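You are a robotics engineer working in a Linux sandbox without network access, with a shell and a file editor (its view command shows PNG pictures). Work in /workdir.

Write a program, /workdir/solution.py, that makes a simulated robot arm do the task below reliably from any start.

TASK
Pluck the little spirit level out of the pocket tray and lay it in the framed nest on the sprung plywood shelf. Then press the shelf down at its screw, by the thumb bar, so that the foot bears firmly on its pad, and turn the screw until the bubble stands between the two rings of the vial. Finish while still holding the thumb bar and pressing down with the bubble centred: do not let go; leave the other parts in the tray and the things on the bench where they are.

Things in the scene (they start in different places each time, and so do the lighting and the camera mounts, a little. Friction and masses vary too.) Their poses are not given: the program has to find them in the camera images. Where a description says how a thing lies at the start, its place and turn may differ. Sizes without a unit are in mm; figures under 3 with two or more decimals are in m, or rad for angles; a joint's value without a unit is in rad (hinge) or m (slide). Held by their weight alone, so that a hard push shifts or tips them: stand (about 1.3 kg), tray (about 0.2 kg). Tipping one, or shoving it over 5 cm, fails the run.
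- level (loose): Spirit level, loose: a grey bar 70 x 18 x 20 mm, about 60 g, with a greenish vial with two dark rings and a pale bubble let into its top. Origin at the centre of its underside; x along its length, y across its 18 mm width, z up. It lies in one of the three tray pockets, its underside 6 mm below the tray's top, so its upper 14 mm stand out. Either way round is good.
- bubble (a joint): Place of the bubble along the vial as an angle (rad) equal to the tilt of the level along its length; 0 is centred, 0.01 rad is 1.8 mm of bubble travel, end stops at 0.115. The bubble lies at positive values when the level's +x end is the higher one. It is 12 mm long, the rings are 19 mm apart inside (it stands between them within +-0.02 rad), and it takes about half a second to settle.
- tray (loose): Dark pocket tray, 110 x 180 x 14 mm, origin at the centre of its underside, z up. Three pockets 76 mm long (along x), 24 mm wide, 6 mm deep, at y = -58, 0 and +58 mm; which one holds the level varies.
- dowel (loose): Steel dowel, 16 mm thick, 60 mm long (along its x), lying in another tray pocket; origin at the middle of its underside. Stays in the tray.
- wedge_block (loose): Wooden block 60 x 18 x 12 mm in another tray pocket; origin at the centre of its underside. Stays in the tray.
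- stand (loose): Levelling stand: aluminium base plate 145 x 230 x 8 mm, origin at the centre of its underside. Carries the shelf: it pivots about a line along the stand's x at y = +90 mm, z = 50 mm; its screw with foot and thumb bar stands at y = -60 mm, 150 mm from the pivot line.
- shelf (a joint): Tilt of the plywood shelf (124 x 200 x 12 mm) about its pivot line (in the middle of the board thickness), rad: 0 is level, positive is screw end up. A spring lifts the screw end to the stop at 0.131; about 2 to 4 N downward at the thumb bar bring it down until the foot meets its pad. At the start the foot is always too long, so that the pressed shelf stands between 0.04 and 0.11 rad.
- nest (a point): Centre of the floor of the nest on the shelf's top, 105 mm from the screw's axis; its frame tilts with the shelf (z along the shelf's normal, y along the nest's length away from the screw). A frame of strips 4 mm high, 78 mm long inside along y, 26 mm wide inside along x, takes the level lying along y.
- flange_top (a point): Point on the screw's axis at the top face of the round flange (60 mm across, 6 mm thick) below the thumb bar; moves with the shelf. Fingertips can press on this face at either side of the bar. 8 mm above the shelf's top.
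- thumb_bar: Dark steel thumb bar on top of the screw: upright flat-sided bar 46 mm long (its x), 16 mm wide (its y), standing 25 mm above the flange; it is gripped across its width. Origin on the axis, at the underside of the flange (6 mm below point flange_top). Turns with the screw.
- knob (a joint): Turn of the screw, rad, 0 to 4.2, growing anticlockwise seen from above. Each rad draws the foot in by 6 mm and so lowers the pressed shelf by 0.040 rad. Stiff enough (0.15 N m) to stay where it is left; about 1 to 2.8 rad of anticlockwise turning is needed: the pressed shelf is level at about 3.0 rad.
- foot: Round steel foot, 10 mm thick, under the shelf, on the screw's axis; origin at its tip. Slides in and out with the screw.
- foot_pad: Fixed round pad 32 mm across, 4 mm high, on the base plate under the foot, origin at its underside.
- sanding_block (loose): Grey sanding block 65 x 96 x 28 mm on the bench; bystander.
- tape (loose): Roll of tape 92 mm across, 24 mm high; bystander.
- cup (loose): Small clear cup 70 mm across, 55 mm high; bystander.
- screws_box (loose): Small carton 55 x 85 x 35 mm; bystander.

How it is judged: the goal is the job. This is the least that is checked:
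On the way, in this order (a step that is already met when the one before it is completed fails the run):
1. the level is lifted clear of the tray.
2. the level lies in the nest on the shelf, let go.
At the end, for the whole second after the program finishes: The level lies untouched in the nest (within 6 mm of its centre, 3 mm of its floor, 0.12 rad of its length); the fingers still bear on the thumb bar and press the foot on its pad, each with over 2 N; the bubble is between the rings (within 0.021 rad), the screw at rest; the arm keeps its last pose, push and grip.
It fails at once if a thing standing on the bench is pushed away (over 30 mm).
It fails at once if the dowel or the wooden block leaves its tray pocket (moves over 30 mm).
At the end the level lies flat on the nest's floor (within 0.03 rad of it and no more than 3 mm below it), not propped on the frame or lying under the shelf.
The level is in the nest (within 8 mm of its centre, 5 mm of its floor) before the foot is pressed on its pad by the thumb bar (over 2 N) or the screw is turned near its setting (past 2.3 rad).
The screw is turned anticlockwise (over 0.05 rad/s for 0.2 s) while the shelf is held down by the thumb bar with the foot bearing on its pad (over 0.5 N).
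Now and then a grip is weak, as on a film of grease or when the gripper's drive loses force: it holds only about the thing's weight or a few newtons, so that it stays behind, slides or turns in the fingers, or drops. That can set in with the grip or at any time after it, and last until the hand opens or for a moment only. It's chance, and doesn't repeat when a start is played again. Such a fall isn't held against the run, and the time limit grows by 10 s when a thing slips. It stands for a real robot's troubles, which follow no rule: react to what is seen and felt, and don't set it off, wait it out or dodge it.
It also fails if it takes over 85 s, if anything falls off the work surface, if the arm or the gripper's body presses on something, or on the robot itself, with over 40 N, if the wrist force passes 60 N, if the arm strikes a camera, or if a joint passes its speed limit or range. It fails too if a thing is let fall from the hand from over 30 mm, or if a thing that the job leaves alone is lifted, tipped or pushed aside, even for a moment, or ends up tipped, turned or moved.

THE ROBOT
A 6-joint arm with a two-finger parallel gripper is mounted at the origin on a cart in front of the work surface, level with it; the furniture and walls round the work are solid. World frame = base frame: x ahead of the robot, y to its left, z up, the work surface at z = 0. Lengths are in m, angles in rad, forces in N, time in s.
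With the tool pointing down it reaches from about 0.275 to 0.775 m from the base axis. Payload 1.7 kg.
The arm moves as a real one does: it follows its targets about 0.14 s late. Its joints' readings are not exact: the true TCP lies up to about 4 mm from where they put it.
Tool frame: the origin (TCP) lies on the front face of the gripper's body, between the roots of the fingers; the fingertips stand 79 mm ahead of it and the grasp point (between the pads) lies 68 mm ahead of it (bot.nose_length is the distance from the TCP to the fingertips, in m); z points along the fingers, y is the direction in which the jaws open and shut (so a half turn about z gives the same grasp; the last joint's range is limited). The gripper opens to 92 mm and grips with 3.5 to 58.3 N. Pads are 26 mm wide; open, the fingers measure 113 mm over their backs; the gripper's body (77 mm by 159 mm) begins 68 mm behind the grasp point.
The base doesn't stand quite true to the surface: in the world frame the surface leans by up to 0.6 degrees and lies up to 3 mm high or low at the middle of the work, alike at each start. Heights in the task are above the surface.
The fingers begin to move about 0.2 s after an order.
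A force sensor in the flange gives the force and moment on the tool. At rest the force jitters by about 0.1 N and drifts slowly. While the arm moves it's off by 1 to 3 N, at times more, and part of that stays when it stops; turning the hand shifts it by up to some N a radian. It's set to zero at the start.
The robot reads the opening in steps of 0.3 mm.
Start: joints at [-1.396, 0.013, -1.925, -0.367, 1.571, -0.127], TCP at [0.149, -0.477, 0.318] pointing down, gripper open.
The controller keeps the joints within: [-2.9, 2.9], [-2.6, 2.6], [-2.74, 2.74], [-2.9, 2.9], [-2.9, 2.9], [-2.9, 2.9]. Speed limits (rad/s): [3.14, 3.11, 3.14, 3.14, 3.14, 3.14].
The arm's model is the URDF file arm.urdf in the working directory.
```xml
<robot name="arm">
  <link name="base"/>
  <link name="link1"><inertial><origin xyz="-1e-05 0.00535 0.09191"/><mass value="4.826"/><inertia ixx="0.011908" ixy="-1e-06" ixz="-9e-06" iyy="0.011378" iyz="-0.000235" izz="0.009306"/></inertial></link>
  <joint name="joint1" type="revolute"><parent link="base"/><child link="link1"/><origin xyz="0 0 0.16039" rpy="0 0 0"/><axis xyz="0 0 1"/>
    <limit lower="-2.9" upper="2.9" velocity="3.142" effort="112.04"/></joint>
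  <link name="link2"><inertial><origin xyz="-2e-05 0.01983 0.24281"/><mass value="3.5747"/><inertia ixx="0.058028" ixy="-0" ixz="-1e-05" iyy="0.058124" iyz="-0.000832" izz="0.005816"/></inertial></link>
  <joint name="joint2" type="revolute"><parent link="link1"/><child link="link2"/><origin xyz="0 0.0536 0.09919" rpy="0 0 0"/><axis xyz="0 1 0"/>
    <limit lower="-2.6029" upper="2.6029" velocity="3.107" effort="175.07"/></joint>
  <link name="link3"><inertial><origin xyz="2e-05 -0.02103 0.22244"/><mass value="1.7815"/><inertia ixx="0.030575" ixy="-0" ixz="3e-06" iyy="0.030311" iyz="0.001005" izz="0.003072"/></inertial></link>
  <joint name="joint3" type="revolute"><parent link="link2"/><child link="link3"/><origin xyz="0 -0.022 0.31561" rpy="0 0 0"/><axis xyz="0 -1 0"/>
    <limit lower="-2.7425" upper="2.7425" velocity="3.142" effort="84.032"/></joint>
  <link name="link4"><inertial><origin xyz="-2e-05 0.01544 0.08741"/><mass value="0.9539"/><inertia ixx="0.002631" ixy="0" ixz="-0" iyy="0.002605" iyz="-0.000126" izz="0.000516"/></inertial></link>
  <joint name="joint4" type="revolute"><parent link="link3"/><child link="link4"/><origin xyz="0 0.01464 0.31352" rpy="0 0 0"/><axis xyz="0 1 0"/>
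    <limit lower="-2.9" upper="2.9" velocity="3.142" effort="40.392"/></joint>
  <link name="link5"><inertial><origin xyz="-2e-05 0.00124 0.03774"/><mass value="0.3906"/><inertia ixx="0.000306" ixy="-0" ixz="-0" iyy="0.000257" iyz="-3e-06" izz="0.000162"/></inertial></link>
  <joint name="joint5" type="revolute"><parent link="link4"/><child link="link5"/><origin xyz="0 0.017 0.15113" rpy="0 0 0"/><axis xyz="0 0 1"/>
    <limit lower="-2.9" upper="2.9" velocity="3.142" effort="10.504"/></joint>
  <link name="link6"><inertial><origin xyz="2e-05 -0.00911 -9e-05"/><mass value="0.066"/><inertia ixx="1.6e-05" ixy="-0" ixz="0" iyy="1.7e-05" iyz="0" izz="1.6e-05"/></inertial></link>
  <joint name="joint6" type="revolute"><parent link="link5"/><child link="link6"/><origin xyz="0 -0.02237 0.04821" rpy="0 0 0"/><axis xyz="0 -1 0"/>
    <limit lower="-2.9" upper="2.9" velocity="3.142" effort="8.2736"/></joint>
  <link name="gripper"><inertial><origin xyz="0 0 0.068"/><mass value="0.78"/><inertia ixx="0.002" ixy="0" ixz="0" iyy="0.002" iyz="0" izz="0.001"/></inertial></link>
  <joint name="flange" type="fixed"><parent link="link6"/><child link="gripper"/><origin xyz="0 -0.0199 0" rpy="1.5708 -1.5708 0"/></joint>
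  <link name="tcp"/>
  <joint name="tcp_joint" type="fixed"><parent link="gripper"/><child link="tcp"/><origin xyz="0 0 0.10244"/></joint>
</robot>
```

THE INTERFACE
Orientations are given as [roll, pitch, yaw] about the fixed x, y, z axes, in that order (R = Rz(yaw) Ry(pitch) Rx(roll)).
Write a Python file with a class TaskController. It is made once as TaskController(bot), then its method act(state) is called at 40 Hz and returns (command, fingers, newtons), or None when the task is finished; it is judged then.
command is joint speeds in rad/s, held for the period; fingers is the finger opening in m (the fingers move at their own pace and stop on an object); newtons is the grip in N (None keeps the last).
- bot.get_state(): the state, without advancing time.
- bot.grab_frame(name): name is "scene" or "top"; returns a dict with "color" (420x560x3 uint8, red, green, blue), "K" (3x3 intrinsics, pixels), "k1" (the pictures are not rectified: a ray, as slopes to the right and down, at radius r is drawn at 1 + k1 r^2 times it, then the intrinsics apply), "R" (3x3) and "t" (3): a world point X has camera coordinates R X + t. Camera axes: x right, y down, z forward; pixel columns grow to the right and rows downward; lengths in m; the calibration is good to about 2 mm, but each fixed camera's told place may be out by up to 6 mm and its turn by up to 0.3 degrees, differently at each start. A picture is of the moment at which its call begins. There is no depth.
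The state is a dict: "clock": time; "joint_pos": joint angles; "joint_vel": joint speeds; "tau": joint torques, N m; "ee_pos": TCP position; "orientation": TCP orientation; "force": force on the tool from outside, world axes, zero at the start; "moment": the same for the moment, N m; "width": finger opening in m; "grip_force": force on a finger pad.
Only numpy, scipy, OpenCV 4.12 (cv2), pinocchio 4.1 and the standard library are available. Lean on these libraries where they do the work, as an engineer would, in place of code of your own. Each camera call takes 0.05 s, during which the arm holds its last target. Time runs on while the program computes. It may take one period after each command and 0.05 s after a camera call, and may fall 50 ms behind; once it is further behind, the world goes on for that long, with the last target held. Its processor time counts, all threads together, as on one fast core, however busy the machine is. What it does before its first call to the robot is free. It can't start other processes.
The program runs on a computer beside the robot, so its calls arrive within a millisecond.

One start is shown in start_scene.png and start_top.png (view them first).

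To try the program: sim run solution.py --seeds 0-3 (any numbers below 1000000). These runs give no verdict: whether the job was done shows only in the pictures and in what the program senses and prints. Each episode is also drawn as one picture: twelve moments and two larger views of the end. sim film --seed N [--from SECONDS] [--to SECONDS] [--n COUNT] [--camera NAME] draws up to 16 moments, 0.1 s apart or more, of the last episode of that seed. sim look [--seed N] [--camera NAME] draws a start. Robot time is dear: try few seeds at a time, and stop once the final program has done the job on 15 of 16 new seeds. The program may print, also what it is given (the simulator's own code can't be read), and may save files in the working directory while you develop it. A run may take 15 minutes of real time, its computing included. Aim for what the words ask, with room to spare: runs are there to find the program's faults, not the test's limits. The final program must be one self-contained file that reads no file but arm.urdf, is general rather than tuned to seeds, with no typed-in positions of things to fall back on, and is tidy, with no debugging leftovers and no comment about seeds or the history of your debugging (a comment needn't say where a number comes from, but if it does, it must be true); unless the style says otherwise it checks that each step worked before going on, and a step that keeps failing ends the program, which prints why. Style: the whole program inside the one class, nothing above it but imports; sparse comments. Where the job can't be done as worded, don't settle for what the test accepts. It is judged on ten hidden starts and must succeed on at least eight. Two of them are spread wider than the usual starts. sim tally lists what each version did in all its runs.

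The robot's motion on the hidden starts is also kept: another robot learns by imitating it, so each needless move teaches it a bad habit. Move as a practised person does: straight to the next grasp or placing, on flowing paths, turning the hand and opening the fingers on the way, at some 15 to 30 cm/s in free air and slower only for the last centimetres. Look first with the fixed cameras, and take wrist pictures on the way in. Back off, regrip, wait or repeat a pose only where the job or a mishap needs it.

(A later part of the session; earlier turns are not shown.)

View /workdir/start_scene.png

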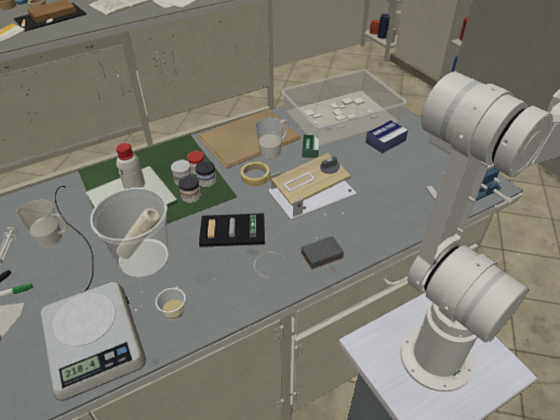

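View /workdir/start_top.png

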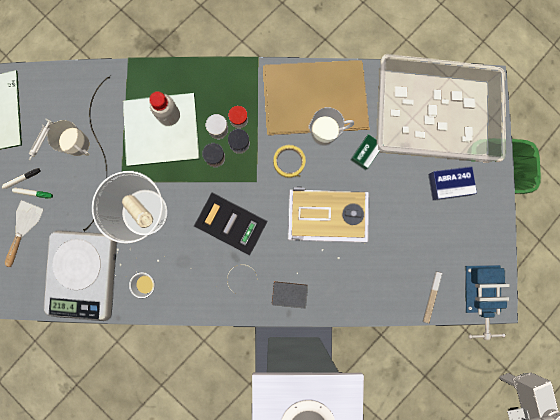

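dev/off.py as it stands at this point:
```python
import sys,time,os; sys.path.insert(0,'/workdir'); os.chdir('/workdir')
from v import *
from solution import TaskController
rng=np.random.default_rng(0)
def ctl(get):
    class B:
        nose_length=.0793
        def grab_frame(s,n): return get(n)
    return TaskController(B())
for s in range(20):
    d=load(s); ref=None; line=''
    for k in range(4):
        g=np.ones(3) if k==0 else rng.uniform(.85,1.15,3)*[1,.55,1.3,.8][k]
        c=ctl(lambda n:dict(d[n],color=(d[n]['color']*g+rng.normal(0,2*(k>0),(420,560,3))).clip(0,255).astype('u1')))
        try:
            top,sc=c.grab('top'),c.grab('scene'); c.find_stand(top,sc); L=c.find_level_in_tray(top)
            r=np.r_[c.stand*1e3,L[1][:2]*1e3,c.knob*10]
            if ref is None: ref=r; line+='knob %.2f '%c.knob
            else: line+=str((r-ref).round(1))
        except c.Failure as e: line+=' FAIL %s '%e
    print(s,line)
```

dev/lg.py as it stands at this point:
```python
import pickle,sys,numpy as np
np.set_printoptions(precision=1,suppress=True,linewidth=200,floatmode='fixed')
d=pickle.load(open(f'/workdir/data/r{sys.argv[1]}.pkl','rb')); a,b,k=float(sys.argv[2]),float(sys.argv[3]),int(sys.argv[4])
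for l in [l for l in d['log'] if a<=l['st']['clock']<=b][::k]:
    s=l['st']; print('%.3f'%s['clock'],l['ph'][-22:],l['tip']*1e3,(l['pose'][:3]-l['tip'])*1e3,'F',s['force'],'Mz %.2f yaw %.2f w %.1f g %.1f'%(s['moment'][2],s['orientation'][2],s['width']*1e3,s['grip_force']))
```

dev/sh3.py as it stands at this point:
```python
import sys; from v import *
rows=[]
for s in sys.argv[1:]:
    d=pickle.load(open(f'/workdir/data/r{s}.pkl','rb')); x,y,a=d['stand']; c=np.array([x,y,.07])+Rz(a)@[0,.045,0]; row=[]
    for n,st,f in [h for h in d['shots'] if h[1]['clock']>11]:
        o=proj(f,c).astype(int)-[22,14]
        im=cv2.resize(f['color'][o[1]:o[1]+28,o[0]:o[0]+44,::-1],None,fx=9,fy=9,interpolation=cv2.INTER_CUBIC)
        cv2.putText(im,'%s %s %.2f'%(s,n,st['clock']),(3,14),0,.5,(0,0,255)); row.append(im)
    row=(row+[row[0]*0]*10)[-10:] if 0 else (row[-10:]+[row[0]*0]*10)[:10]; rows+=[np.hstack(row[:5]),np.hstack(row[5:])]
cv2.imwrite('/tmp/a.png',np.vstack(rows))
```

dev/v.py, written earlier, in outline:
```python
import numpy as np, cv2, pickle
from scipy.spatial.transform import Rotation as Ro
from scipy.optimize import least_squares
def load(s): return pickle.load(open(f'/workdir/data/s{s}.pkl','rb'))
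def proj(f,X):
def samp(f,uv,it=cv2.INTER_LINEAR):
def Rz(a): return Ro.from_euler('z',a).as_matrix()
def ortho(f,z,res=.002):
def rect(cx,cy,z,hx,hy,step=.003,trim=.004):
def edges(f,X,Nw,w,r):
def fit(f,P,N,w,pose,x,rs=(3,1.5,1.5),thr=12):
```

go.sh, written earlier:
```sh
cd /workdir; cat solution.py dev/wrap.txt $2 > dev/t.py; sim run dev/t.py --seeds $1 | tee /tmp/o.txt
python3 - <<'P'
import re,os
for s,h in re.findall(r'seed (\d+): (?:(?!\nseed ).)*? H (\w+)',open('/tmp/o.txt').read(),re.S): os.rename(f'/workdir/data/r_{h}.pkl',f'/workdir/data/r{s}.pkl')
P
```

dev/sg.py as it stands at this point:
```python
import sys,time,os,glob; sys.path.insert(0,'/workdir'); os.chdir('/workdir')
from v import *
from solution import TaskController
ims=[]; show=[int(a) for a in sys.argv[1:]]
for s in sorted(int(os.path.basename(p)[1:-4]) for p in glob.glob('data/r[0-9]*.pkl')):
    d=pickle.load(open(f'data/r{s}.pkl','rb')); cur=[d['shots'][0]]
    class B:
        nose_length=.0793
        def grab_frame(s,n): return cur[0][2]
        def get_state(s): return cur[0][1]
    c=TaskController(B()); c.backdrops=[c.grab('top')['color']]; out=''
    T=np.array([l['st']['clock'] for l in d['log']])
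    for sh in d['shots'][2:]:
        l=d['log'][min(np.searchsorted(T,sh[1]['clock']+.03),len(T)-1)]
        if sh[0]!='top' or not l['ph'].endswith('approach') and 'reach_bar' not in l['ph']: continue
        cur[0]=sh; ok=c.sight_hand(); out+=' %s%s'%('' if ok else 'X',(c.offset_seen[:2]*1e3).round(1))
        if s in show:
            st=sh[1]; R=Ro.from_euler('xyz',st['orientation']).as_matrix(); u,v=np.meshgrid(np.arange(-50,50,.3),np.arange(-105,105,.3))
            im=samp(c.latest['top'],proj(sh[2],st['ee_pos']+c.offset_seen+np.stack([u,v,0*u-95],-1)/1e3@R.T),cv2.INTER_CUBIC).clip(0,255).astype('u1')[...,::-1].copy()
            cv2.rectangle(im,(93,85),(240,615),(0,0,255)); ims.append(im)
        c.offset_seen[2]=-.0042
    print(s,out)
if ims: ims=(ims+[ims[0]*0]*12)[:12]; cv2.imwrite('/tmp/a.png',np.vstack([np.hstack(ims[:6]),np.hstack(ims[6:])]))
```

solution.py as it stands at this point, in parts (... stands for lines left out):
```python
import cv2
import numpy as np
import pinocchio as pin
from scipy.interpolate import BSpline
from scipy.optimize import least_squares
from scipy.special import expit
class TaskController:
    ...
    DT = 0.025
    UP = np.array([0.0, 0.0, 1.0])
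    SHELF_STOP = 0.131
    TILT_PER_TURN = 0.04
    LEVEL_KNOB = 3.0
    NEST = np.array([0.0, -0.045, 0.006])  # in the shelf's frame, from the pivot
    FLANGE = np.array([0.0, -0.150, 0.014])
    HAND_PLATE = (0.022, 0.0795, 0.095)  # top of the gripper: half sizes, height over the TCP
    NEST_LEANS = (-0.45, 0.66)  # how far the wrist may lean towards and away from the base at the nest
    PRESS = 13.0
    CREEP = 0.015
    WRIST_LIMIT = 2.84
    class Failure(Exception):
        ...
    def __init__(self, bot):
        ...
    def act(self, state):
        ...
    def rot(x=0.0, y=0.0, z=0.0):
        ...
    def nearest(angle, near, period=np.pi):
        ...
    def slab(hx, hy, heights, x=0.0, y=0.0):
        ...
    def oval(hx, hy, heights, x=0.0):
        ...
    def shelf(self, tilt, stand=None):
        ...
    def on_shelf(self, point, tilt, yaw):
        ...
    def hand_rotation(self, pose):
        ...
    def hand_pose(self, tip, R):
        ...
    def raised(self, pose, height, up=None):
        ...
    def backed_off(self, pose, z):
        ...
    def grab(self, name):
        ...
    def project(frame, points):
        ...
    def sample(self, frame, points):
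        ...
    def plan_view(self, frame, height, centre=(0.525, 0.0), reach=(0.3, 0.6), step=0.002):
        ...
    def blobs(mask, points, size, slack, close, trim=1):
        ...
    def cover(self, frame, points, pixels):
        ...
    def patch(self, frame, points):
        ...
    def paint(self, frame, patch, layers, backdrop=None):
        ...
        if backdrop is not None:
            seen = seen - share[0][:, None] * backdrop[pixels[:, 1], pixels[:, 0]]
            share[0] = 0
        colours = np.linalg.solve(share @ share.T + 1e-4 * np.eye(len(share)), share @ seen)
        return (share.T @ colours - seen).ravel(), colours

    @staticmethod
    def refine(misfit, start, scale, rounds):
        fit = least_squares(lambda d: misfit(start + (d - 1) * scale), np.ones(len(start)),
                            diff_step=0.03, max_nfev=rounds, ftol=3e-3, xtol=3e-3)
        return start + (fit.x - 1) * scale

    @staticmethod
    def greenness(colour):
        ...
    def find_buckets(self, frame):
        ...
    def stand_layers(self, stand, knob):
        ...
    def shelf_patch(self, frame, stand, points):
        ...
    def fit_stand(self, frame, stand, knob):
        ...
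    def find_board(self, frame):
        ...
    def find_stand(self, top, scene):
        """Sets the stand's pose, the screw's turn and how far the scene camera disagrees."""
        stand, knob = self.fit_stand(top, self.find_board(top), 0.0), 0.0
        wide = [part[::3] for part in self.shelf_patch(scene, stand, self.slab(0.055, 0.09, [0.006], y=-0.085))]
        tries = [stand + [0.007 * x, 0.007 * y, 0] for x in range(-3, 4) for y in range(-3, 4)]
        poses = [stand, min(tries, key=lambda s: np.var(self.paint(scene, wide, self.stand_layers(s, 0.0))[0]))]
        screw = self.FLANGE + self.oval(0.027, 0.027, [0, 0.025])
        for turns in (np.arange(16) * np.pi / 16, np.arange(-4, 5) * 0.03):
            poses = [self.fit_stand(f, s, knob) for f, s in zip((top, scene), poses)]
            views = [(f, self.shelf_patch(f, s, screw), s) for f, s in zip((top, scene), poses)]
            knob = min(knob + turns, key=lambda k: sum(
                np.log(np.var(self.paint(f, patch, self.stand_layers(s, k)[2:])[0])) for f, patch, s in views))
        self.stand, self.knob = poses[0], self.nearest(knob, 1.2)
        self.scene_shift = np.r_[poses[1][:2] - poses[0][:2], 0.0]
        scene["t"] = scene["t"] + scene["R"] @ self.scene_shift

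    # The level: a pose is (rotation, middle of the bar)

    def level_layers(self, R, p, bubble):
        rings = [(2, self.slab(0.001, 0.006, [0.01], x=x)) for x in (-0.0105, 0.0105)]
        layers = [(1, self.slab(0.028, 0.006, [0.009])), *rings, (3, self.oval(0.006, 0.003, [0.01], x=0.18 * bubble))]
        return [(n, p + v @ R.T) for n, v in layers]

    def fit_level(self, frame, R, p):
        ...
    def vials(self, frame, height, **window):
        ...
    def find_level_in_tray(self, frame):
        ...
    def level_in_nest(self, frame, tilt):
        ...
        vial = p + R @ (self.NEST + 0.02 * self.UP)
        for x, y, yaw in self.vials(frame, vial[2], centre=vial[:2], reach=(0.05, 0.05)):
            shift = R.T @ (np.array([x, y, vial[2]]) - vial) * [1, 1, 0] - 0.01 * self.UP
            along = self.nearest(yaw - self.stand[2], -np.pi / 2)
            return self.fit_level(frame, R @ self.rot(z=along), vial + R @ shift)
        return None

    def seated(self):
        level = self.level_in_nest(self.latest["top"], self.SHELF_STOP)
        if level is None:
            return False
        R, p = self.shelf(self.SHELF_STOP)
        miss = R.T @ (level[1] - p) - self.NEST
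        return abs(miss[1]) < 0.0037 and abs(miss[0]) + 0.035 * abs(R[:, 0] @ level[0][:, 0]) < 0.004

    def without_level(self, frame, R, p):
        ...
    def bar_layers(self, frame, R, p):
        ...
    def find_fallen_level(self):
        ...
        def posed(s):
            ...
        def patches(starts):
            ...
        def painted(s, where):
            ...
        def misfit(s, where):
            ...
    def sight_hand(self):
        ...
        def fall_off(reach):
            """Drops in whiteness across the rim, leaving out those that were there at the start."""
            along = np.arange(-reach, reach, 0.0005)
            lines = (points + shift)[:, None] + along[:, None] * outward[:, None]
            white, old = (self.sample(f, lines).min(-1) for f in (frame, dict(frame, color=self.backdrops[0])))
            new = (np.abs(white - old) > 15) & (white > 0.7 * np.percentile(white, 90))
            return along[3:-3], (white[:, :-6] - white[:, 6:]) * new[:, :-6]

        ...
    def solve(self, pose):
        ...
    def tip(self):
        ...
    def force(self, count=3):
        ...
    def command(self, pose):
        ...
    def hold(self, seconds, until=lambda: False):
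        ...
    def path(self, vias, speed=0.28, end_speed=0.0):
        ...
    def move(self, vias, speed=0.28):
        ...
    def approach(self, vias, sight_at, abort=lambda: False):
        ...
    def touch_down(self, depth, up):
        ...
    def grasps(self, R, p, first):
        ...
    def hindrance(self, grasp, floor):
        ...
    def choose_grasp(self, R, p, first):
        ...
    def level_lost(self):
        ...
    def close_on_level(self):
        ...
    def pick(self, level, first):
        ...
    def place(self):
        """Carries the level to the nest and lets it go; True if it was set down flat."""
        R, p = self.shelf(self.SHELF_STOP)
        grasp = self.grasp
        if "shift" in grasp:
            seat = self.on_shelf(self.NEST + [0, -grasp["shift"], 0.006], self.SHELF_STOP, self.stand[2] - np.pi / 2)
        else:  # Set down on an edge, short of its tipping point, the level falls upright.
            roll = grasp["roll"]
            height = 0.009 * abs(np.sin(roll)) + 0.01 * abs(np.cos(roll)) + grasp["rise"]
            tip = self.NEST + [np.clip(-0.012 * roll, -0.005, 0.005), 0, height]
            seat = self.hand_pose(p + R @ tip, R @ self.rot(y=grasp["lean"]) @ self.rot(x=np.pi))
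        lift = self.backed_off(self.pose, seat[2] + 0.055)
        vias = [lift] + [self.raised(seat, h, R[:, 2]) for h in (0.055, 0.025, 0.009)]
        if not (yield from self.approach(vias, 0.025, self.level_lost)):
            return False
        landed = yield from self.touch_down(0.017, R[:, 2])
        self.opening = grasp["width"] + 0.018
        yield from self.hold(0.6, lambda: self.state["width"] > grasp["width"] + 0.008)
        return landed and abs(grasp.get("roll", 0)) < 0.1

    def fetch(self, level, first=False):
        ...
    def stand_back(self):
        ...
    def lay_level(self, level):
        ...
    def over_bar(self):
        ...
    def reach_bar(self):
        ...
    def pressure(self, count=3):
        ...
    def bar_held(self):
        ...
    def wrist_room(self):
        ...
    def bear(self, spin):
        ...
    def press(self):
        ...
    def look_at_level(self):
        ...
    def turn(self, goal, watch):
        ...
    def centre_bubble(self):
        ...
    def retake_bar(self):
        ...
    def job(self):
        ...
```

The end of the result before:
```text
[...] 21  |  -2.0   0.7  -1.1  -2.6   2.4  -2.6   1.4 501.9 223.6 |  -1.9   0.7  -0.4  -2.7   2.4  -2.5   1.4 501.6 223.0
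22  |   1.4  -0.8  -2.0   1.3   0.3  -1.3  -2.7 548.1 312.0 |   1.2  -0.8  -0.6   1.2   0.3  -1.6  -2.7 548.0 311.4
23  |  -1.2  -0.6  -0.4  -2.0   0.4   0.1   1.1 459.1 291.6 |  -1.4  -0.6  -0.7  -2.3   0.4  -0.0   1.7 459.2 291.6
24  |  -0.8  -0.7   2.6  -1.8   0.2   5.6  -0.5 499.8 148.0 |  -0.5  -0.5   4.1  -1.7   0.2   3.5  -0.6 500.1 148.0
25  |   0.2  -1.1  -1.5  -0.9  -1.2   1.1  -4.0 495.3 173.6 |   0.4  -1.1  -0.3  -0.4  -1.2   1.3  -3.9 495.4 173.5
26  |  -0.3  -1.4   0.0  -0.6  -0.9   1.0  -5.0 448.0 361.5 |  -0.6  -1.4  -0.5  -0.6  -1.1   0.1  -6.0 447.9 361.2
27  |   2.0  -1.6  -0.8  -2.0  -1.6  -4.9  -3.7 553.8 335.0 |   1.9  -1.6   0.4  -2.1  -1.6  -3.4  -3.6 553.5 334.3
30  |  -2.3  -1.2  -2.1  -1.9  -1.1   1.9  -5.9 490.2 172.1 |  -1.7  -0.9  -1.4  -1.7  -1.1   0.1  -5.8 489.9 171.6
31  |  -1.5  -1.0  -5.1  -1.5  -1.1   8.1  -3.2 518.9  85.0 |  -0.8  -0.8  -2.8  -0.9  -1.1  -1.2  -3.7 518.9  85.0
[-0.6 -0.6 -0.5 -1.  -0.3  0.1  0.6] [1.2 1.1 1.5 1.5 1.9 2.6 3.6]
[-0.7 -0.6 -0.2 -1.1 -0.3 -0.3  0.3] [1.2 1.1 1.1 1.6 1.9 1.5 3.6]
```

```bash
cd /workdir; (cd dev; python3 off.py | grep -c FAIL); sim run solution.py --seeds 100-103; sim run solution.py --seeds 104-107
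```

```text
0
seed 100: ran (14.23 s, 0.08 s of it while the program computed)
  peaks (forces smoothed over 0.04 s; joint_speed as a share of its limit): {'wrist_N': 21.32, 'joint_speed': 0.39}
  printed:
    Done: the bubble is between the rings and the shelf is held down.
seed 101: ran (15.01 s, 0.13 s of it while the program computed)
  peaks (forces smoothed over 0.04 s; joint_speed as a share of its limit): {'wrist_N': 17.55, 'joint_speed': 0.43}
  printed:
    Done: the bubble is between the rings and the shelf is held down.
seed 102: ran (15.12 s, 0.24 s of it while the program computed)
  peaks (forces smoothed over 0.04 s; joint_speed as a share of its limit): {'wrist_N': 17.39, 'joint_speed': 0.38}
  printed:
    Done: the bubble is between the rings and the shelf is held down.
seed 103: ran (14.77 s, 0.15 s of it while the program computed)
  peaks (forces smoothed over 0.04 s; joint_speed as a share of its limit): {'wrist_N': 16.32, 'joint_speed': 0.45}
  printed:
    Done: the bubble is between the rings and the shelf is held down.
seed 100 drawn, picture: /workdir/pics/film_67_100.png
seed 101 drawn, picture: /workdir/pics/film_67_101.png
seed 102 drawn, picture: /workdir/pics/film_67_102.png
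seed 103 drawn, picture: /workdir/pics/film_67_103.png
4 run
seed 104: ran (15.61 s, 0.13 s of it while the program computed)
  peaks (forces smoothed over 0.04 s; joint_speed as a share of its limit): {'wrist_N': 17.24, 'joint_speed': 0.38}
  printed:
    Done: the bubble is between the rings and the shelf is held down.
seed 105: ran (27.47 s, 0.19 s of it while the program computed)
  peaks (forces smoothed over 0.04 s; joint_speed as a share of its limit): {'wrist_N': 16.81, 'joint_speed': 0.38}
  printed:
    The level is not in its nest; fetching it again.
    The level is not in its nest; fetching it again.
    Done: the bubble is between the rings and the shelf is held down.
seed 106: ran (14.69 s, 0.12 s of it while the program computed)
  peaks (forces smoothed over 0.04 s; joint_speed as a share of its limit): {'wrist_N': 16.54, 'joint_speed': 0.38}
  printed:
    Done: the bubble is between the rings and the shelf is held down.
seed 107: ran (74.2 s, 0.88 s of it while the program computed)
  peaks (forces smoothed over 0.04 s; joint_speed as a share of its limit): {'wrist_N': 9.86, 'joint_speed': 0.3}
  printed:
    The level is not in its nest; fetching it again.
    The level is not in its nest; fetching it again.
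    The level is not in its nest; fetching it again.
    The level is not in its nest; fetching it again.
    The level is not in its nest; fetching it again.
    The level is not in its nest; fetching it again.
    Stopped: the level could not be laid in its nest
seed 104 drawn, picture: /workdir/pics/film_71_104.png
seed 105 drawn, picture: /workdir/pics/film_71_105.png
seed 106 drawn, picture: /workdir/pics/film_71_106.png
seed 107 drawn, picture: /workdir/pics/film_71_107.png
4 run
```

View /workdir/pics/film_71_107.png

View /workdir/pics/film_71_105.png

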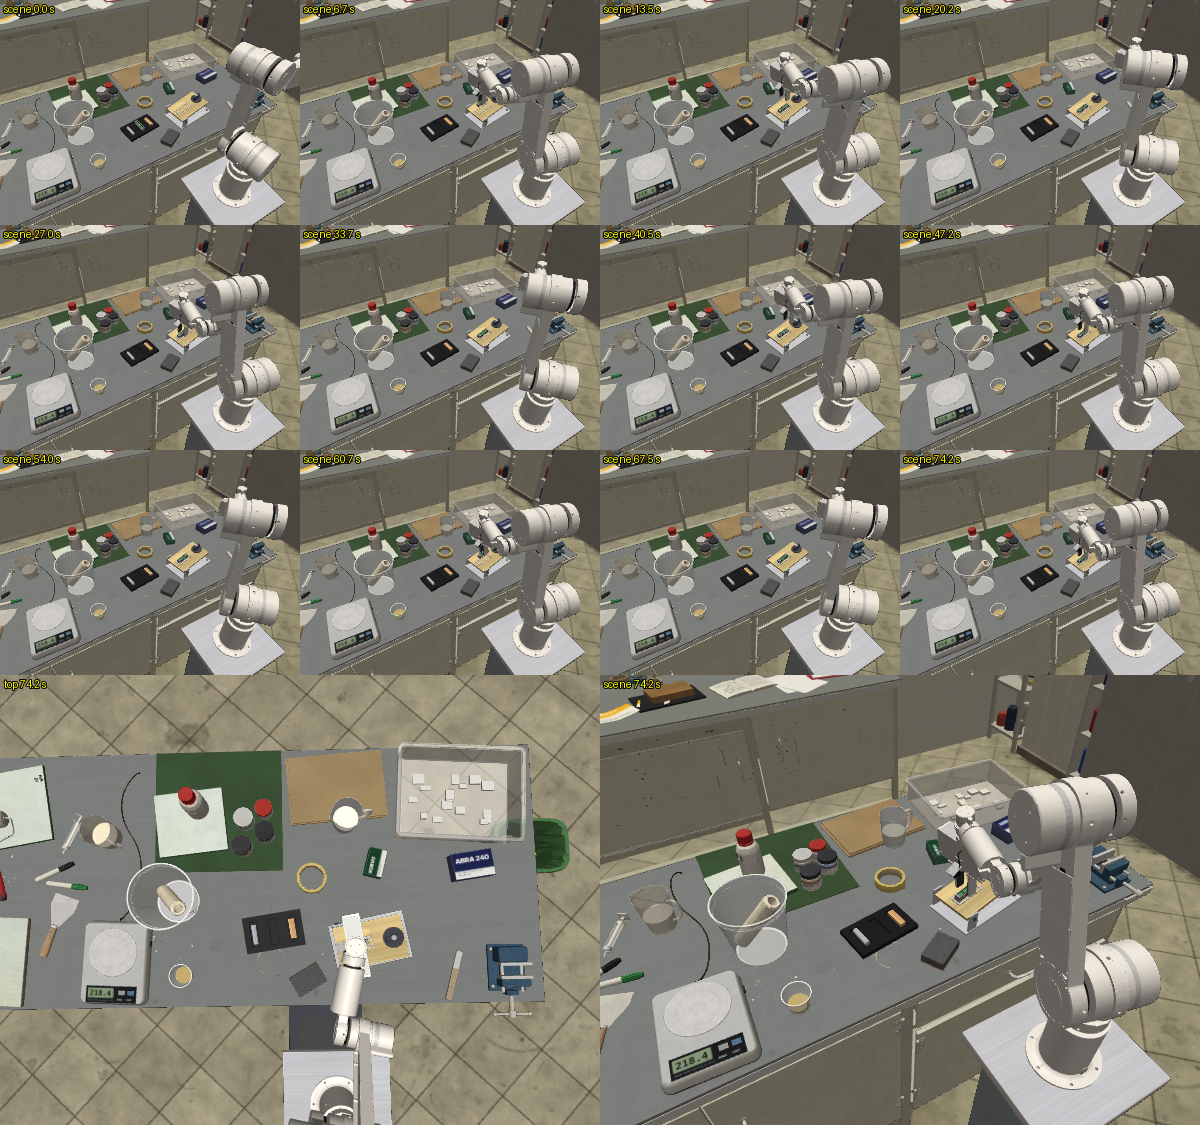

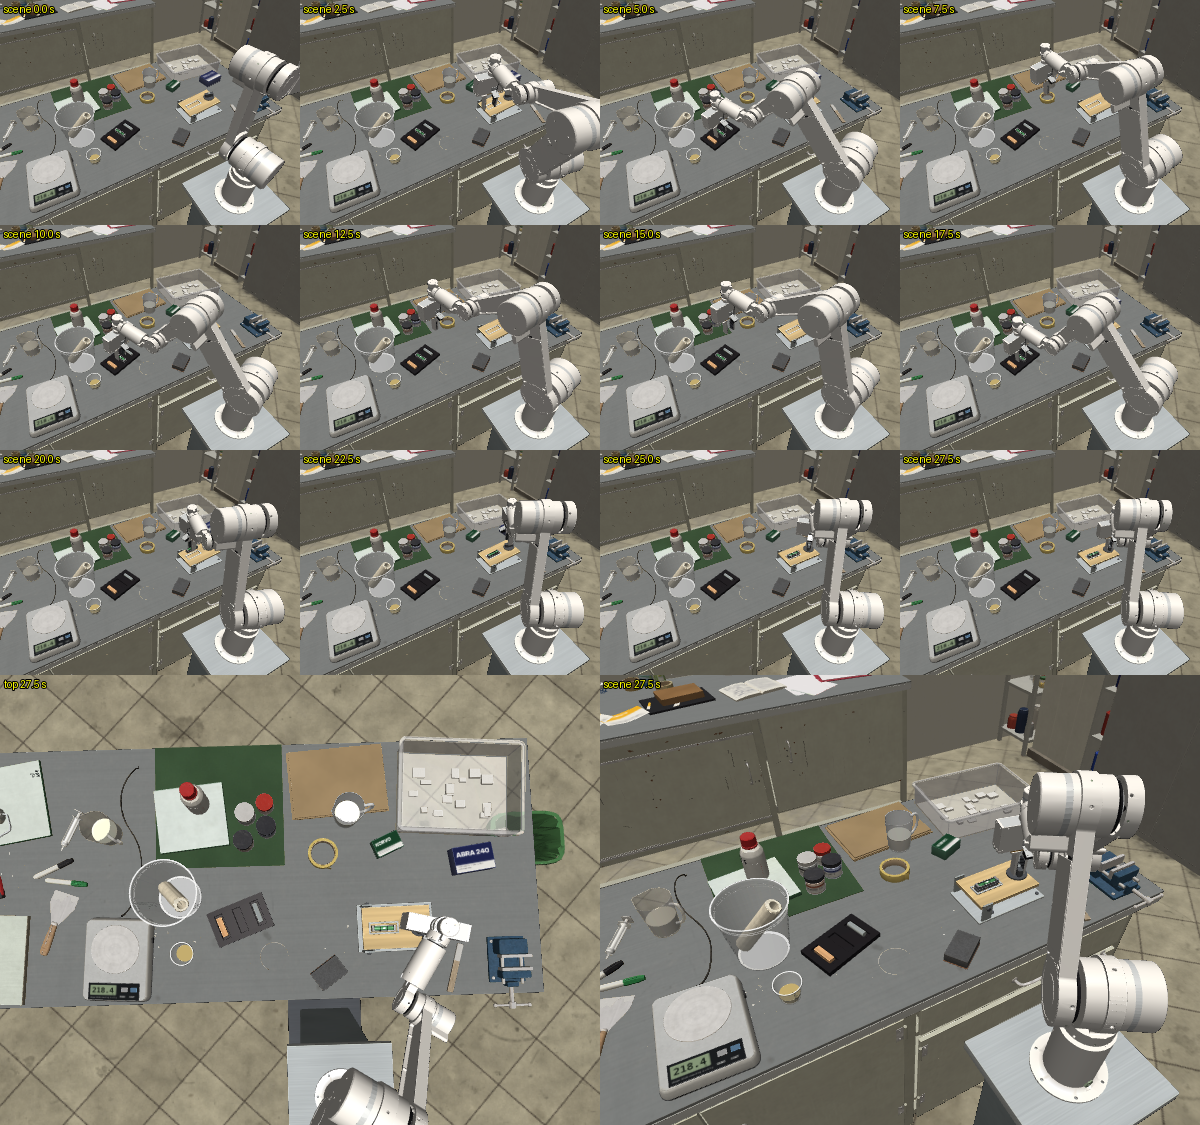

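```bash
cd /workdir; cat > dev/cut.txt <<'E'

Logged = TaskController
class TaskController(Logged):
    def command(s,p):
        if s.state['clock']>21: raise s.Failure('cut')
        return Logged.command(s,p)
E
bash dev/go.sh 105 dev/cut.txt | grep -v drawn; bash dev/go.sh 107 dev/cut.txt | grep -v drawn; cd dev; python3 lg.py 105 4.3 6 2; sed -i 's/>11\]/>5]/' sh3.py; python3 sh3.py 107
```

View /tmp/a.png

```text
seed 105: ran (15.27 s, 0.17 s of it while the program computed)
  peaks (forces smoothed over 0.04 s; joint_speed as a share of its limit): {'wrist_N': 16.79, 'joint_speed': 0.38}
  printed:
    3.92 sight True [3.8 6.8 0. ]
    7.83 sight True [ 3.1  7.2 -4.4]
    10.15 sight True [ 3.1  6.5 -4.4]
    10.45 nest [-0.1 -0.3] yaw 0.009 bubble None tilt 0.131 knob 1.21
    12.75 nest [0.1 1.5] yaw 0.005 bubble 0.0294 tilt 0.032 knob 2.47
    13.68 nest [0.2 1.8] yaw 0.010 bubble -0.0006 tilt 0.012 knob 2.98
    13.82 nest [0.2 1.8] yaw 0.011 bubble -0.0034 tilt 0.012 knob 2.98
    13.97 nest [0.2 1.8] yaw 0.010 bubble -0.0036 tilt 0.012 knob 2.98
    Done: the bubble is between the rings and the shelf is held down.
    13.97 end maxF 19.2 F [-3.6 -6.  12.5] w 0.0158 g 35.1 H ae4d6e
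1 run
seed 107: ran (13.84 s, 0.12 s of it while the program computed)
  peaks (forces smoothed over 0.04 s; joint_speed as a share of its limit): {'wrist_N': 18.42, 'joint_speed': 0.38}
  printed:
    3.44 sight True [-4.6 -4.1  0. ]
    6.74 sight True [-4.8 -3.3 -4.2]
    8.99 sight True [-4.6 -3.8 -4.2]
    9.29 nest [ 0.2 -2.4] yaw -0.002 bubble None tilt 0.131 knob 1.71
    11.37 nest [ 0.3 -2.9] yaw 0.001 bubble 0.027 tilt 0.032 knob 2.46
    12.24 nest [ 0.2 -3. ] yaw -0.001 bubble 0.0013 tilt 0.014 knob 2.91
    12.39 nest [ 0.2 -3. ] yaw -0.001 bubble -0.0003 tilt 0.014 knob 2.91
    12.54 nest [ 0.2 -3. ] yaw -0.001 bubble -0.0004 tilt 0.014 knob 2.91
    Done: the bubble is between the rings and the shelf is held down.
    12.54 end maxF 21.2 F [ 2.5 -0.1 13.3] w 0.0158 g 35.1 H dc0454
1 run
4.300 /fetch/pick/touch_down [539.3 297.6  32.3] [ 0.6  0.3 -7.0] F [-4.1 -2.4  0.3] Mz -0.14 yaw 0.38 w 46.0 g 0.0
4.350 /fetch/pick/touch_down [539.3 297.6  29.0] [ 0.6  0.3 -4.5] F [-3.8 -3.0 -0.3] Mz -0.14 yaw 0.38 w 46.0 g 0.0
4.400 /fetch/pick/touch_down [539.4 297.7  27.0] [ 0.5  0.2 -3.3] F [-3.6 -2.9 -0.3] Mz -0.12 yaw 0.38 w 46.0 g 0.0
4.450 /fetch/pick/touch_down [539.7 297.8  26.1] [ 0.2  0.1 -3.1] F [-4.5 -2.4 -0.0] Mz -0.12 yaw 0.38 w 46.0 g 0.0
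4.500 /fetch/pick/touch_down [540.0 298.0  25.8] [-0.2 -0.1 -3.5] F [-4.0 -3.2  0.5] Mz -0.14 yaw 0.38 w 46.0 g 0.0
4.550 /fetch/pick/touch_down [540.4 298.1  25.4] [-0.5 -0.2 -3.9] F [-3.8 -3.1  0.2] Mz -0.15 yaw 0.38 w 46.0 g 0.0
4.600 /fetch/pick/touch_down [540.5 298.2  24.8] [-0.7 -0.3 -4.0] F [-3.6 -2.5  0.4] Mz -0.14 yaw 0.38 w 46.0 g 0.0
4.650 /fetch/pick/touch_down [540.5 298.2  23.9] [-0.7 -0.3 -3.9] F [-4.0 -2.6  0.3] Mz -0.15 yaw 0.38 w 46.0 g 0.0
4.700 /fetch/pick/touch_down [540.5 298.2  22.9] [-0.6 -0.3 -3.7] F [-4.3 -2.7  0.3] Mz -0.13 yaw 0.38 w 46.0 g 0.0
4.750 /fetch/pick/touch_down [540.4 298.1  21.9] [-0.5 -0.2 -3.4] F [-4.3 -3.0  0.5] Mz -0.13 yaw 0.38 w 46.0 g 0.0
4.800 /fetch/pick/touch_down [540.3 298.1  20.9] [-0.4 -0.2 -3.2] F [-4.2 -2.7  0.7] Mz -0.15 yaw 0.38 w 46.0 g 0.0
4.850 /fetch/pick/touch_down [540.3 298.1  20.0] [-0.4 -0.2 -3.0] F [-4.1 -3.0  0.4] Mz -0.15 yaw 0.38 w 46.0 g 0.0
4.900 /fetch/pick/touch_down [540.2 298.1  19.2] [-0.4 -0.2 -2.9] F [-3.9 -2.6  0.2] Mz -0.14 yaw 0.38 w 46.0 g 0.0
4.950 /fetch/pick/touch_down [540.3 298.1  18.4] [-0.4 -0.2 -2.9] F [-5.1 -3.7  3.1] Mz -0.13 yaw 0.38 w 46.0 g 2.3
5.000 ck/close_on_level/hold [540.9 298.4  14.0] [-1.0 -0.5  2.0] F [-6.4 -3.7  6.0] Mz -0.06 yaw 0.38 w 46.0 g 3.0
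5.050 ck/close_on_level/hold [541.2 298.5  14.0] [-1.3 -0.6  2.0] F [-6.3 -3.2  5.3] Mz -0.09 yaw 0.38 w 46.0 g 2.6
5.100 ck/close_on_level/hold [541.2 298.5  14.1] [-1.3 -0.6  1.9] F [-3.1 -1.7  2.7] Mz -0.21 yaw 0.38 w 46.0 g 1.3
5.150 ck/close_on_level/hold [540.8 298.3  14.1] [-1.0 -0.4  1.9] F [-3.0 -2.1  1.3] Mz -0.16 yaw 0.38 w 46.0 g 0.4
5.200 ck/close_on_level/hold [540.4 298.2  14.2] [-0.5 -0.3  1.8] F [-4.1 -2.8  0.4] Mz -0.16 yaw 0.38 w 44.1 g 0.0
5.250 ck/close_on_level/hold [540.4 298.1  14.6] [-0.5 -0.2  1.4] F [-4.0 -2.6  0.1] Mz -0.14 yaw 0.38 w 35.3 g 0.0
5.300 ck/close_on_level/hold [540.5 298.2  15.2] [-0.7 -0.3  0.8] F [-4.1 -3.0  0.1] Mz -0.16 yaw 0.38 w 23.3 g 0.0
5.350 l/fetch/place/approach [540.6 298.2  15.6] [-0.8 -0.4  2.2] F [-3.8 -3.2 -0.4] Mz -0.15 yaw 0.38 w 18.0 g 25.0
5.400 l/fetch/place/approach [540.6 298.3  16.0] [-0.8 -0.4  4.1] F [-4.2 -3.1 -0.7] Mz -0.17 yaw 0.38 w 18.0 g 25.0
5.450 l/fetch/place/approach [540.6 298.2  16.5] [-0.7 -0.7  8.5] F [-4.4 -2.9 -0.8] Mz -0.15 yaw 0.38 w 18.0 g 25.0
5.500 l/fetch/place/approach [540.3 298.1  17.8] [-0.6 -1.5 14.1] F [-3.9 -2.9 -1.3] Mz -0.12 yaw 0.38 w 18.0 g 25.0
5.550 l/fetch/place/approach [539.9 297.9  20.2] [-0.3 -3.2 20.4] F [-3.9 -2.9 -1.6] Mz -0.12 yaw 0.38 w 18.0 g 25.0
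5.600 l/fetch/place/approach [539.2 297.7  24.4] [ 0.0 -6.4 26.2] F [-3.9 -2.5 -2.0] Mz -0.14 yaw 0.38 w 18.0 g 25.0
5.650 l/fetch/place/approach [538.6 297.4  31.0] [  0.2 -11.9  30.6] F [-4.1 -2.3 -2.6] Mz -0.14 yaw 0.37 w 18.0 g 25.0
5.700 l/fetch/place/approach [538.0 296.5  39.5] [  0.1 -18.8  32.4] F [-4.0 -1.6 -2.1] Mz -0.12 yaw 0.37 w 18.0 g 25.0
5.750 l/fetch/place/approach [537.6 293.6  49.6] [ -0.4 -24.9  31.2] F [-3.7 -1.7 -1.0] Mz -0.14 yaw 0.35 w 18.0 g 25.0
5.800 l/fetch/place/approach [537.5 288.5  60.5] [ -1.1 -29.6  27.7] F [-4.6 -1.2 -1.7] Mz -0.13 yaw 0.32 w 18.0 g 25.0
5.850 l/fetch/place/approach [537.3 281.4  71.4] [ -1.9 -33.0  23.1] F [-3.3 -1.7 -1.0] Mz -0.13 yaw 0.29 w 18.0 g 25.0
5.900 l/fetch/place/approach [537.0 272.9  81.2] [ -2.6 -35.3  18.6] F [-3.3 -1.9 -0.4] Mz -0.13 yaw 0.25 w 18.0 g 25.0
5.950 l/fetch/place/approach [536.5 263.3  89.4] [ -3.0 -36.8  14.8] F [-3.9 -1.6 -0.8] Mz -0.12 yaw 0.21 w 18.0 g 25.0
6.000 l/fetch/place/approach [535.6 253.0  96.1] [ -3.2 -37.7  11.8] F [-4.0 -2.6 -0.8] Mz -0.13 yaw 0.16 w 18.0 g 25.0
```

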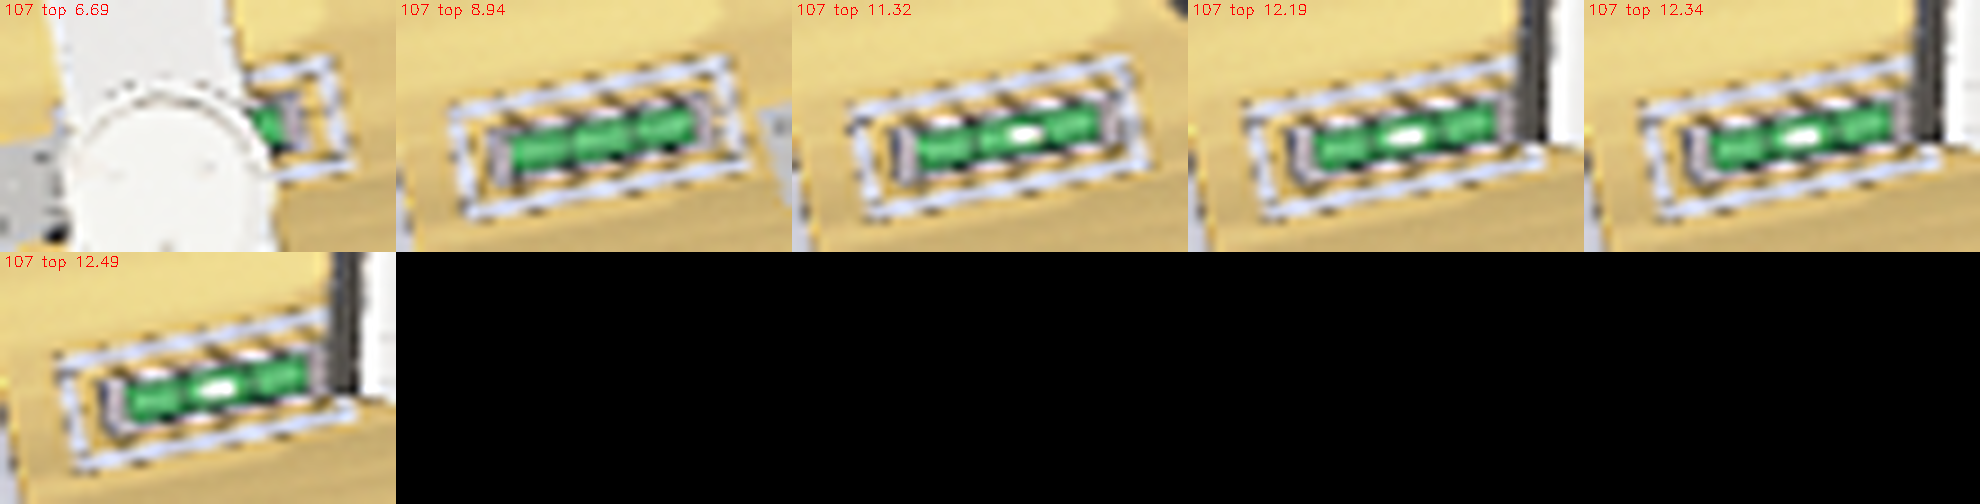

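```bash
cd /workdir; ls pics | grep 107; python3 - <<'E'
import cv2,glob,numpy as np
a=cv2.imread('pics/film_71_107.png'); b=cv2.imread([p for p in glob.glob('pics/film_*_107.png') if '_71_' not in p][0])
z=lambda im,x,y,w,h,k:cv2.resize(im[y:y+h,x:x+w],None,fx=k,fy=k,interpolation=cv2.INTER_CUBIC)
r1=np.hstack([z(a,315,890,120,100,4),z(b,315,890,120,100,4),z(a,915,850,120,100,4),z(b,915,850,120,100,4)])
t=[z(a,(i%4)*300+155,(i//4)*225+80,60,50,8) for i in (0,1,2,3,5,6,8,10)]
cv2.imwrite('/tmp/a.png',np.vstack([r1,np.hstack(t[:4]),np.hstack(t[4:])]))
E
```

View /tmp/a.png

```text
film_71_107.png
film_73_107.png
```

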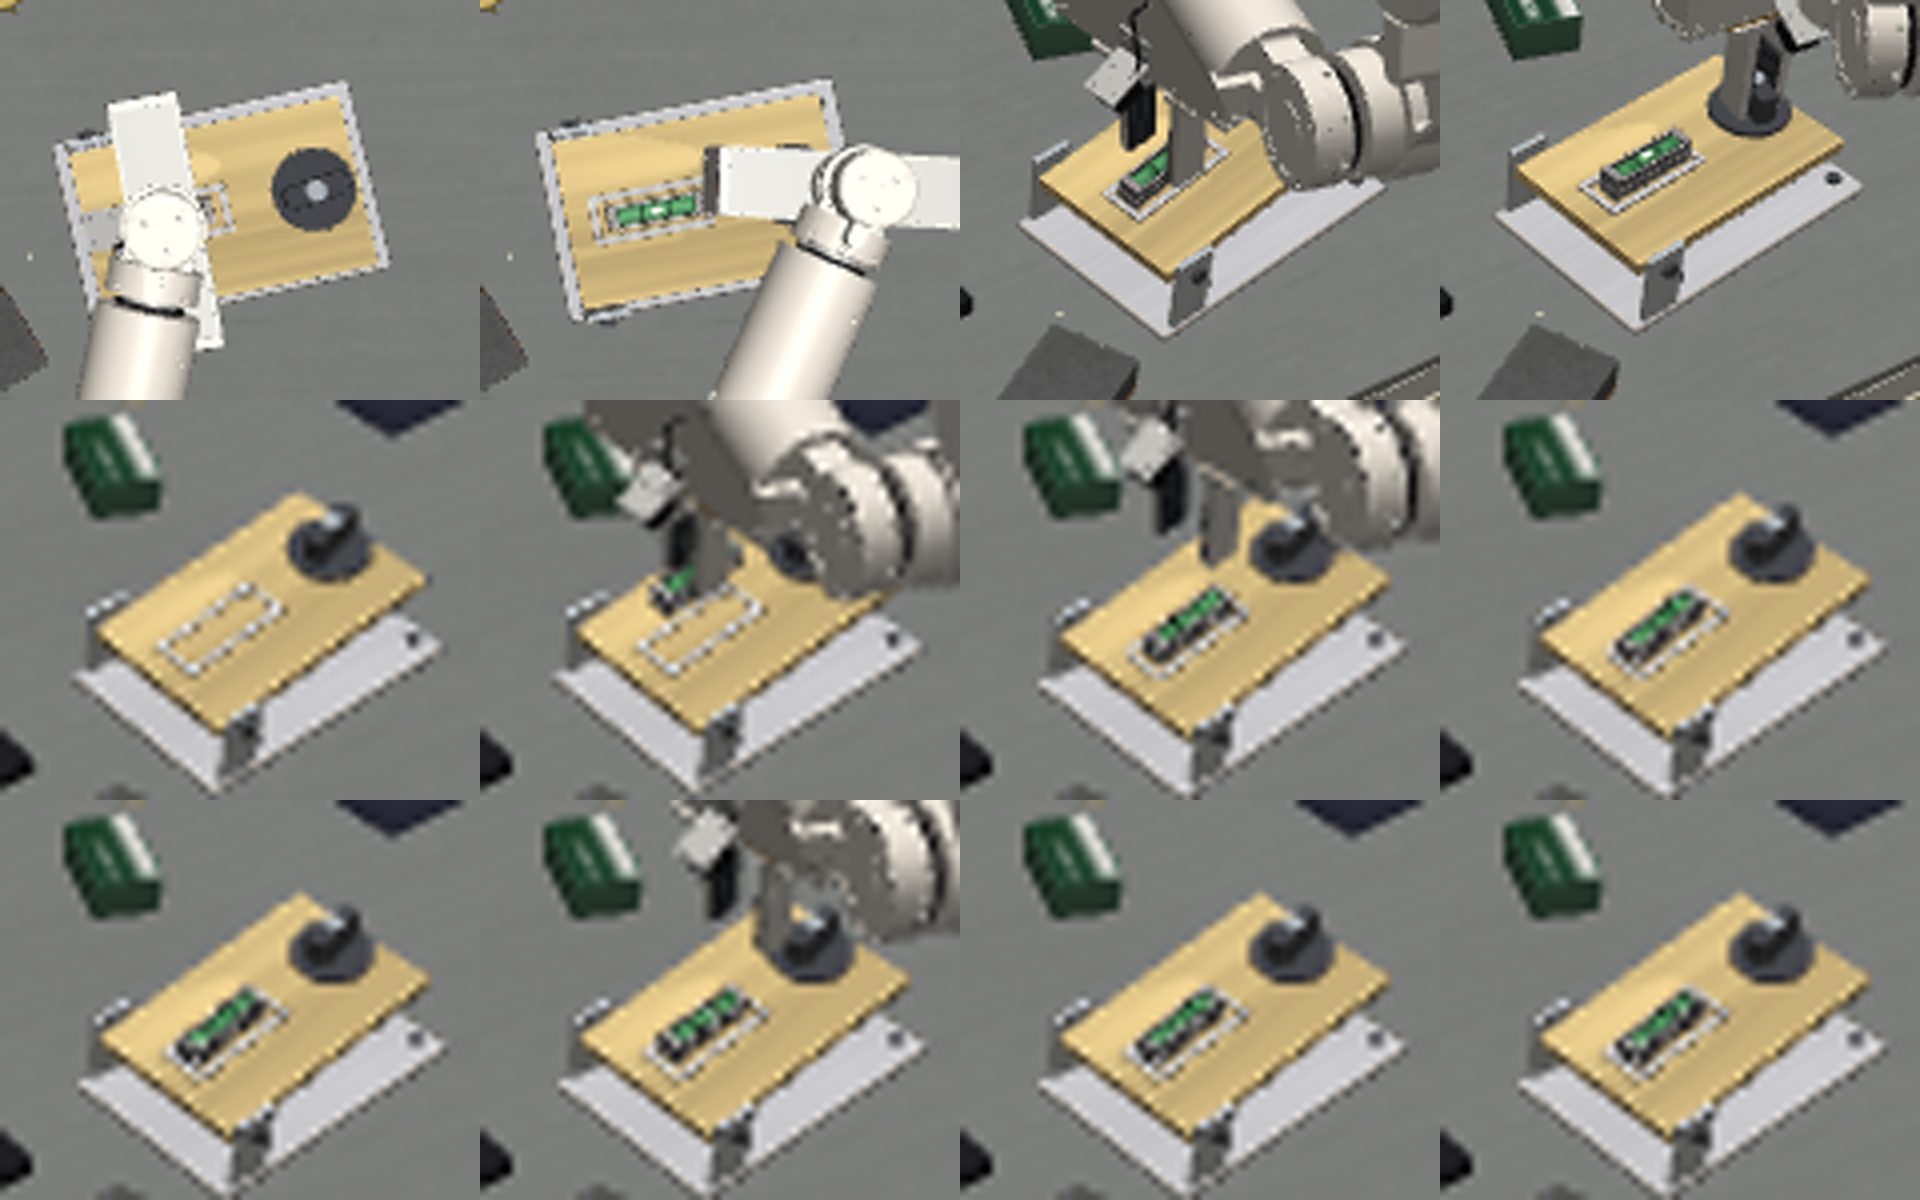

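```bash
cd /workdir; python3 - <<'E'
s=open('solution.py').read()
def rep(a,b):
    global s
    assert s.count(a)==1,a
    s=s.replace(a,b)
rep("def refine(misfit, start, scale, rounds):","def refine(misfit, start, scale, rounds, **loss):")
rep("ftol=3e-3, xtol=3e-3)","ftol=3e-3, xtol=3e-3, **loss)")
rep("self.stand, self.knob = poses[0], self.nearest(knob, 1.2)","self.stand = self.first_stand = poses[0]\n        self.knob = self.nearest(knob, 1.2)")
rep('''    # The level: a pose''','''    def track_stand(self, frame):
        """The stand slides easily: matches the shelf's edges to the start picture again."""
        x, y = np.meshgrid(np.arange(-0.068, 0.069, 0.003), np.arange(-0.189, 0.024, 0.003))
        board = np.stack([x, y, np.full_like(x, 0.006)], -1)

        def look(picture, stand, points):
            R, p = self.shelf(self.SHELF_STOP, stand)
            return self.sample(dict(frame, color=picture), p + points @ R.T)

        for blur in (2.0, 0.7):
            now, old = (cv2.GaussianBlur(image[..., 2], (0, 0), blur) for image in (frame["color"], self.backdrops[0]))
            start = look(old, self.first_stand, board)
            slope = np.hypot(*np.gradient(start)) * ((abs(x) > 0.025) | (abs(y + 0.045) > 0.05))
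            edges = slope > np.percentile(slope, 75)
            self.stand = self.refine(lambda s: look(now, s, board[edges][None])[0] - start[edges], self.stand,
                                     np.array([0.01, 0.01, 0.1]), 10, loss="cauchy", f_scale=8)

    # The level: a pose''')
rep('''    def seated(self):
''','''    def seated(self):
        self.track_stand(self.latest["top"])
''')
rep('''        self.opening = grasp["width"] + 0.018
''','''        self.pose = self.raised(self.pose, 0.0013 * landed, R[:, 2])
        self.opening = grasp["width"] + 0.018
''')
rep('''            new = (np.abs(white - old) > 15) & (white > 0.7 * np.percentile(white, 90))
            return along[3:-3], (white[:, :-6] - white[:, 6:]) * new[:, :-6]
''','''            new = ((np.abs(white - old) > 22) & (white > 0.7 * np.percentile(white, 90)))[:, :-6]
            return along[3:-3], (white[:, :-6] - white[:, 6:]) * new
''')
open('solution.py','w').write(s)
E
cat > dev/trk.py <<'E'
import sys,time,os,glob; sys.path.insert(0,'/workdir'); os.chdir('/workdir')
from v import *
import solution
rng=np.random.default_rng(0); worst=[]
for s in sorted(int(os.path.basename(p)[1:-4]) for p in glob.glob('data/r[0-9]*.pkl')):
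    d=pickle.load(open(f'data/r{s}.pkl','rb')); T=np.array([l['st']['clock'] for l in d['log']]); out=''
    ph=lambda sh:d['log'][min(np.searchsorted(T,sh[1]['clock']+.03),len(T)-1)]['ph']
    seat=[sh for i,sh in enumerate(d['shots'][2:-1],2) if sh[0]=='top' and ('reach_bar' in ph(sh) and 'retake' not in ph(sh) or d['shots'][i+1][0]=='scene' and 'job' not in ph(sh) and ph(sh))]
    cur=[d['shots'][0]]
    class B:
        nose_length=.0793
        def grab_frame(s,n): return cur[0][2]
    c=solution.TaskController(B()); c.backdrops=[c.grab('top')['color']]; c.first_stand=d['stand']
    for sh in seat[:4]:
        cur[0]=sh; f=c.grab('top'); c.stand=d['stand']; t=time.time(); c.track_stand(f); t=time.time()-t; a=c.stand
        c.stand=d['stand']+rng.choice([-1,1],3)*[.006,.005,.04]; c.track_stand(f)
        out+=' %s e%.1f'%(((a-d['stand'])*[1e3,1e3,1e2]).round(1),np.abs((c.stand-a)*[1e3,1e3,1e2]).max())
    print(s,'%.3f'%t,out)
E
cd dev; python3 trk.py; python3 sg.py | grep X
```

```text
0 0.028  [0.1 0.1 0. ] e0.0
1 0.025  [0.  0.2 0. ] e0.0
2 0.032  [-0.2  0.4 -0.2] e0.0
3 0.013  [-0.   0.1  0.1] e0.0
4 0.014  [-0.   0.2 -0. ] e0.0
5 0.024  [-0.2  0.3 -0.2] e0.0
6 0.012  [0.1 0.1 0. ] e0.0
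7 0.023  [-0.2  0.4 -0.2] e0.1
8 0.017  [0.  0.1 0.1] e0.0
9 0.025  [-0.3  0.3 -0.1] e0.0
10 0.017  [-0.1  0.2 -0. ] e0.0
11 0.019  [-0.   0.3 -0. ] e0.0
12 0.017  [-0.1 -0.  -0.2] e0.0 [-0.1  0.2 -0.1] e0.0
13 0.018  [-0.2  0.   0. ] e0.0 [-0.1  0.3 -0. ] e13.8
14 0.016  [0.  0.1 0. ] e0.0 [0.  0.2 0.1] e7.8 [0. 0. 0.] e0.0 [-0.1  0.2  0.1] e0.0
15 0.017  [-0.1  0.3  0.1] e0.0 [-0.1  0.3 -0. ] e0.0 [-0.1  0.4 -0. ] e0.0 [-0.1  0.  -0. ] e0.0
16 0.015  [-0.3  0.4 -0. ] e0.0 [-0.3  0.4  0. ] e0.0 [-0.1  0.4  0. ] e0.0
17 0.019  [-0.1  0.1 -0. ] e0.0 [-2.8  0.7  1.5] e0.2
18 0.014  [ 0.  0. -0.] e0.0 [ 0.   0.1 -0. ] e0.0 [-0.   0.1  0. ] e0.0
19 0.014  [-0.   0.1  0. ] e0.0 [-0.   0.1  0. ] e9.0 [0. 0. 0.] e0.0 [-0.   0.2 -0. ] e0.0
20 0.017  [0.  0.1 0. ] e0.0
21 0.017  [-0.2  0.6 -0.3] e0.0
22 0.020  [-0.   0.3  0. ] e0.0
23 0.011  [-0.   0.1  0.1] e0.0
24 0.015  [0.1 0.2 0.2] e0.0
25 0.015  [0.1 0.1 0.1] e0.0
26 0.013  [0.  0.2 0. ] e0.0
27 0.022  [-0.2  0.2 -0.2] e0.0
30 0.019  [0. 0. 0.] e0.0 [0.  0.1 0.1] e0.0
31 0.023  [ 0.   0.2 -0.1] e2.2 [-0.2  0.3 -0.2] e0.0 [-0.   0.1 -0. ] e0.0 [-2.7  0.4  1.2] e0.1
105 0.018  [0.1 0.4 0.2] e0.0
107 0.020  [0.1 0.2 0.1] e30.3
27  [1.5 1.4] [3.5 0.9] X[3.5 0.9]
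```

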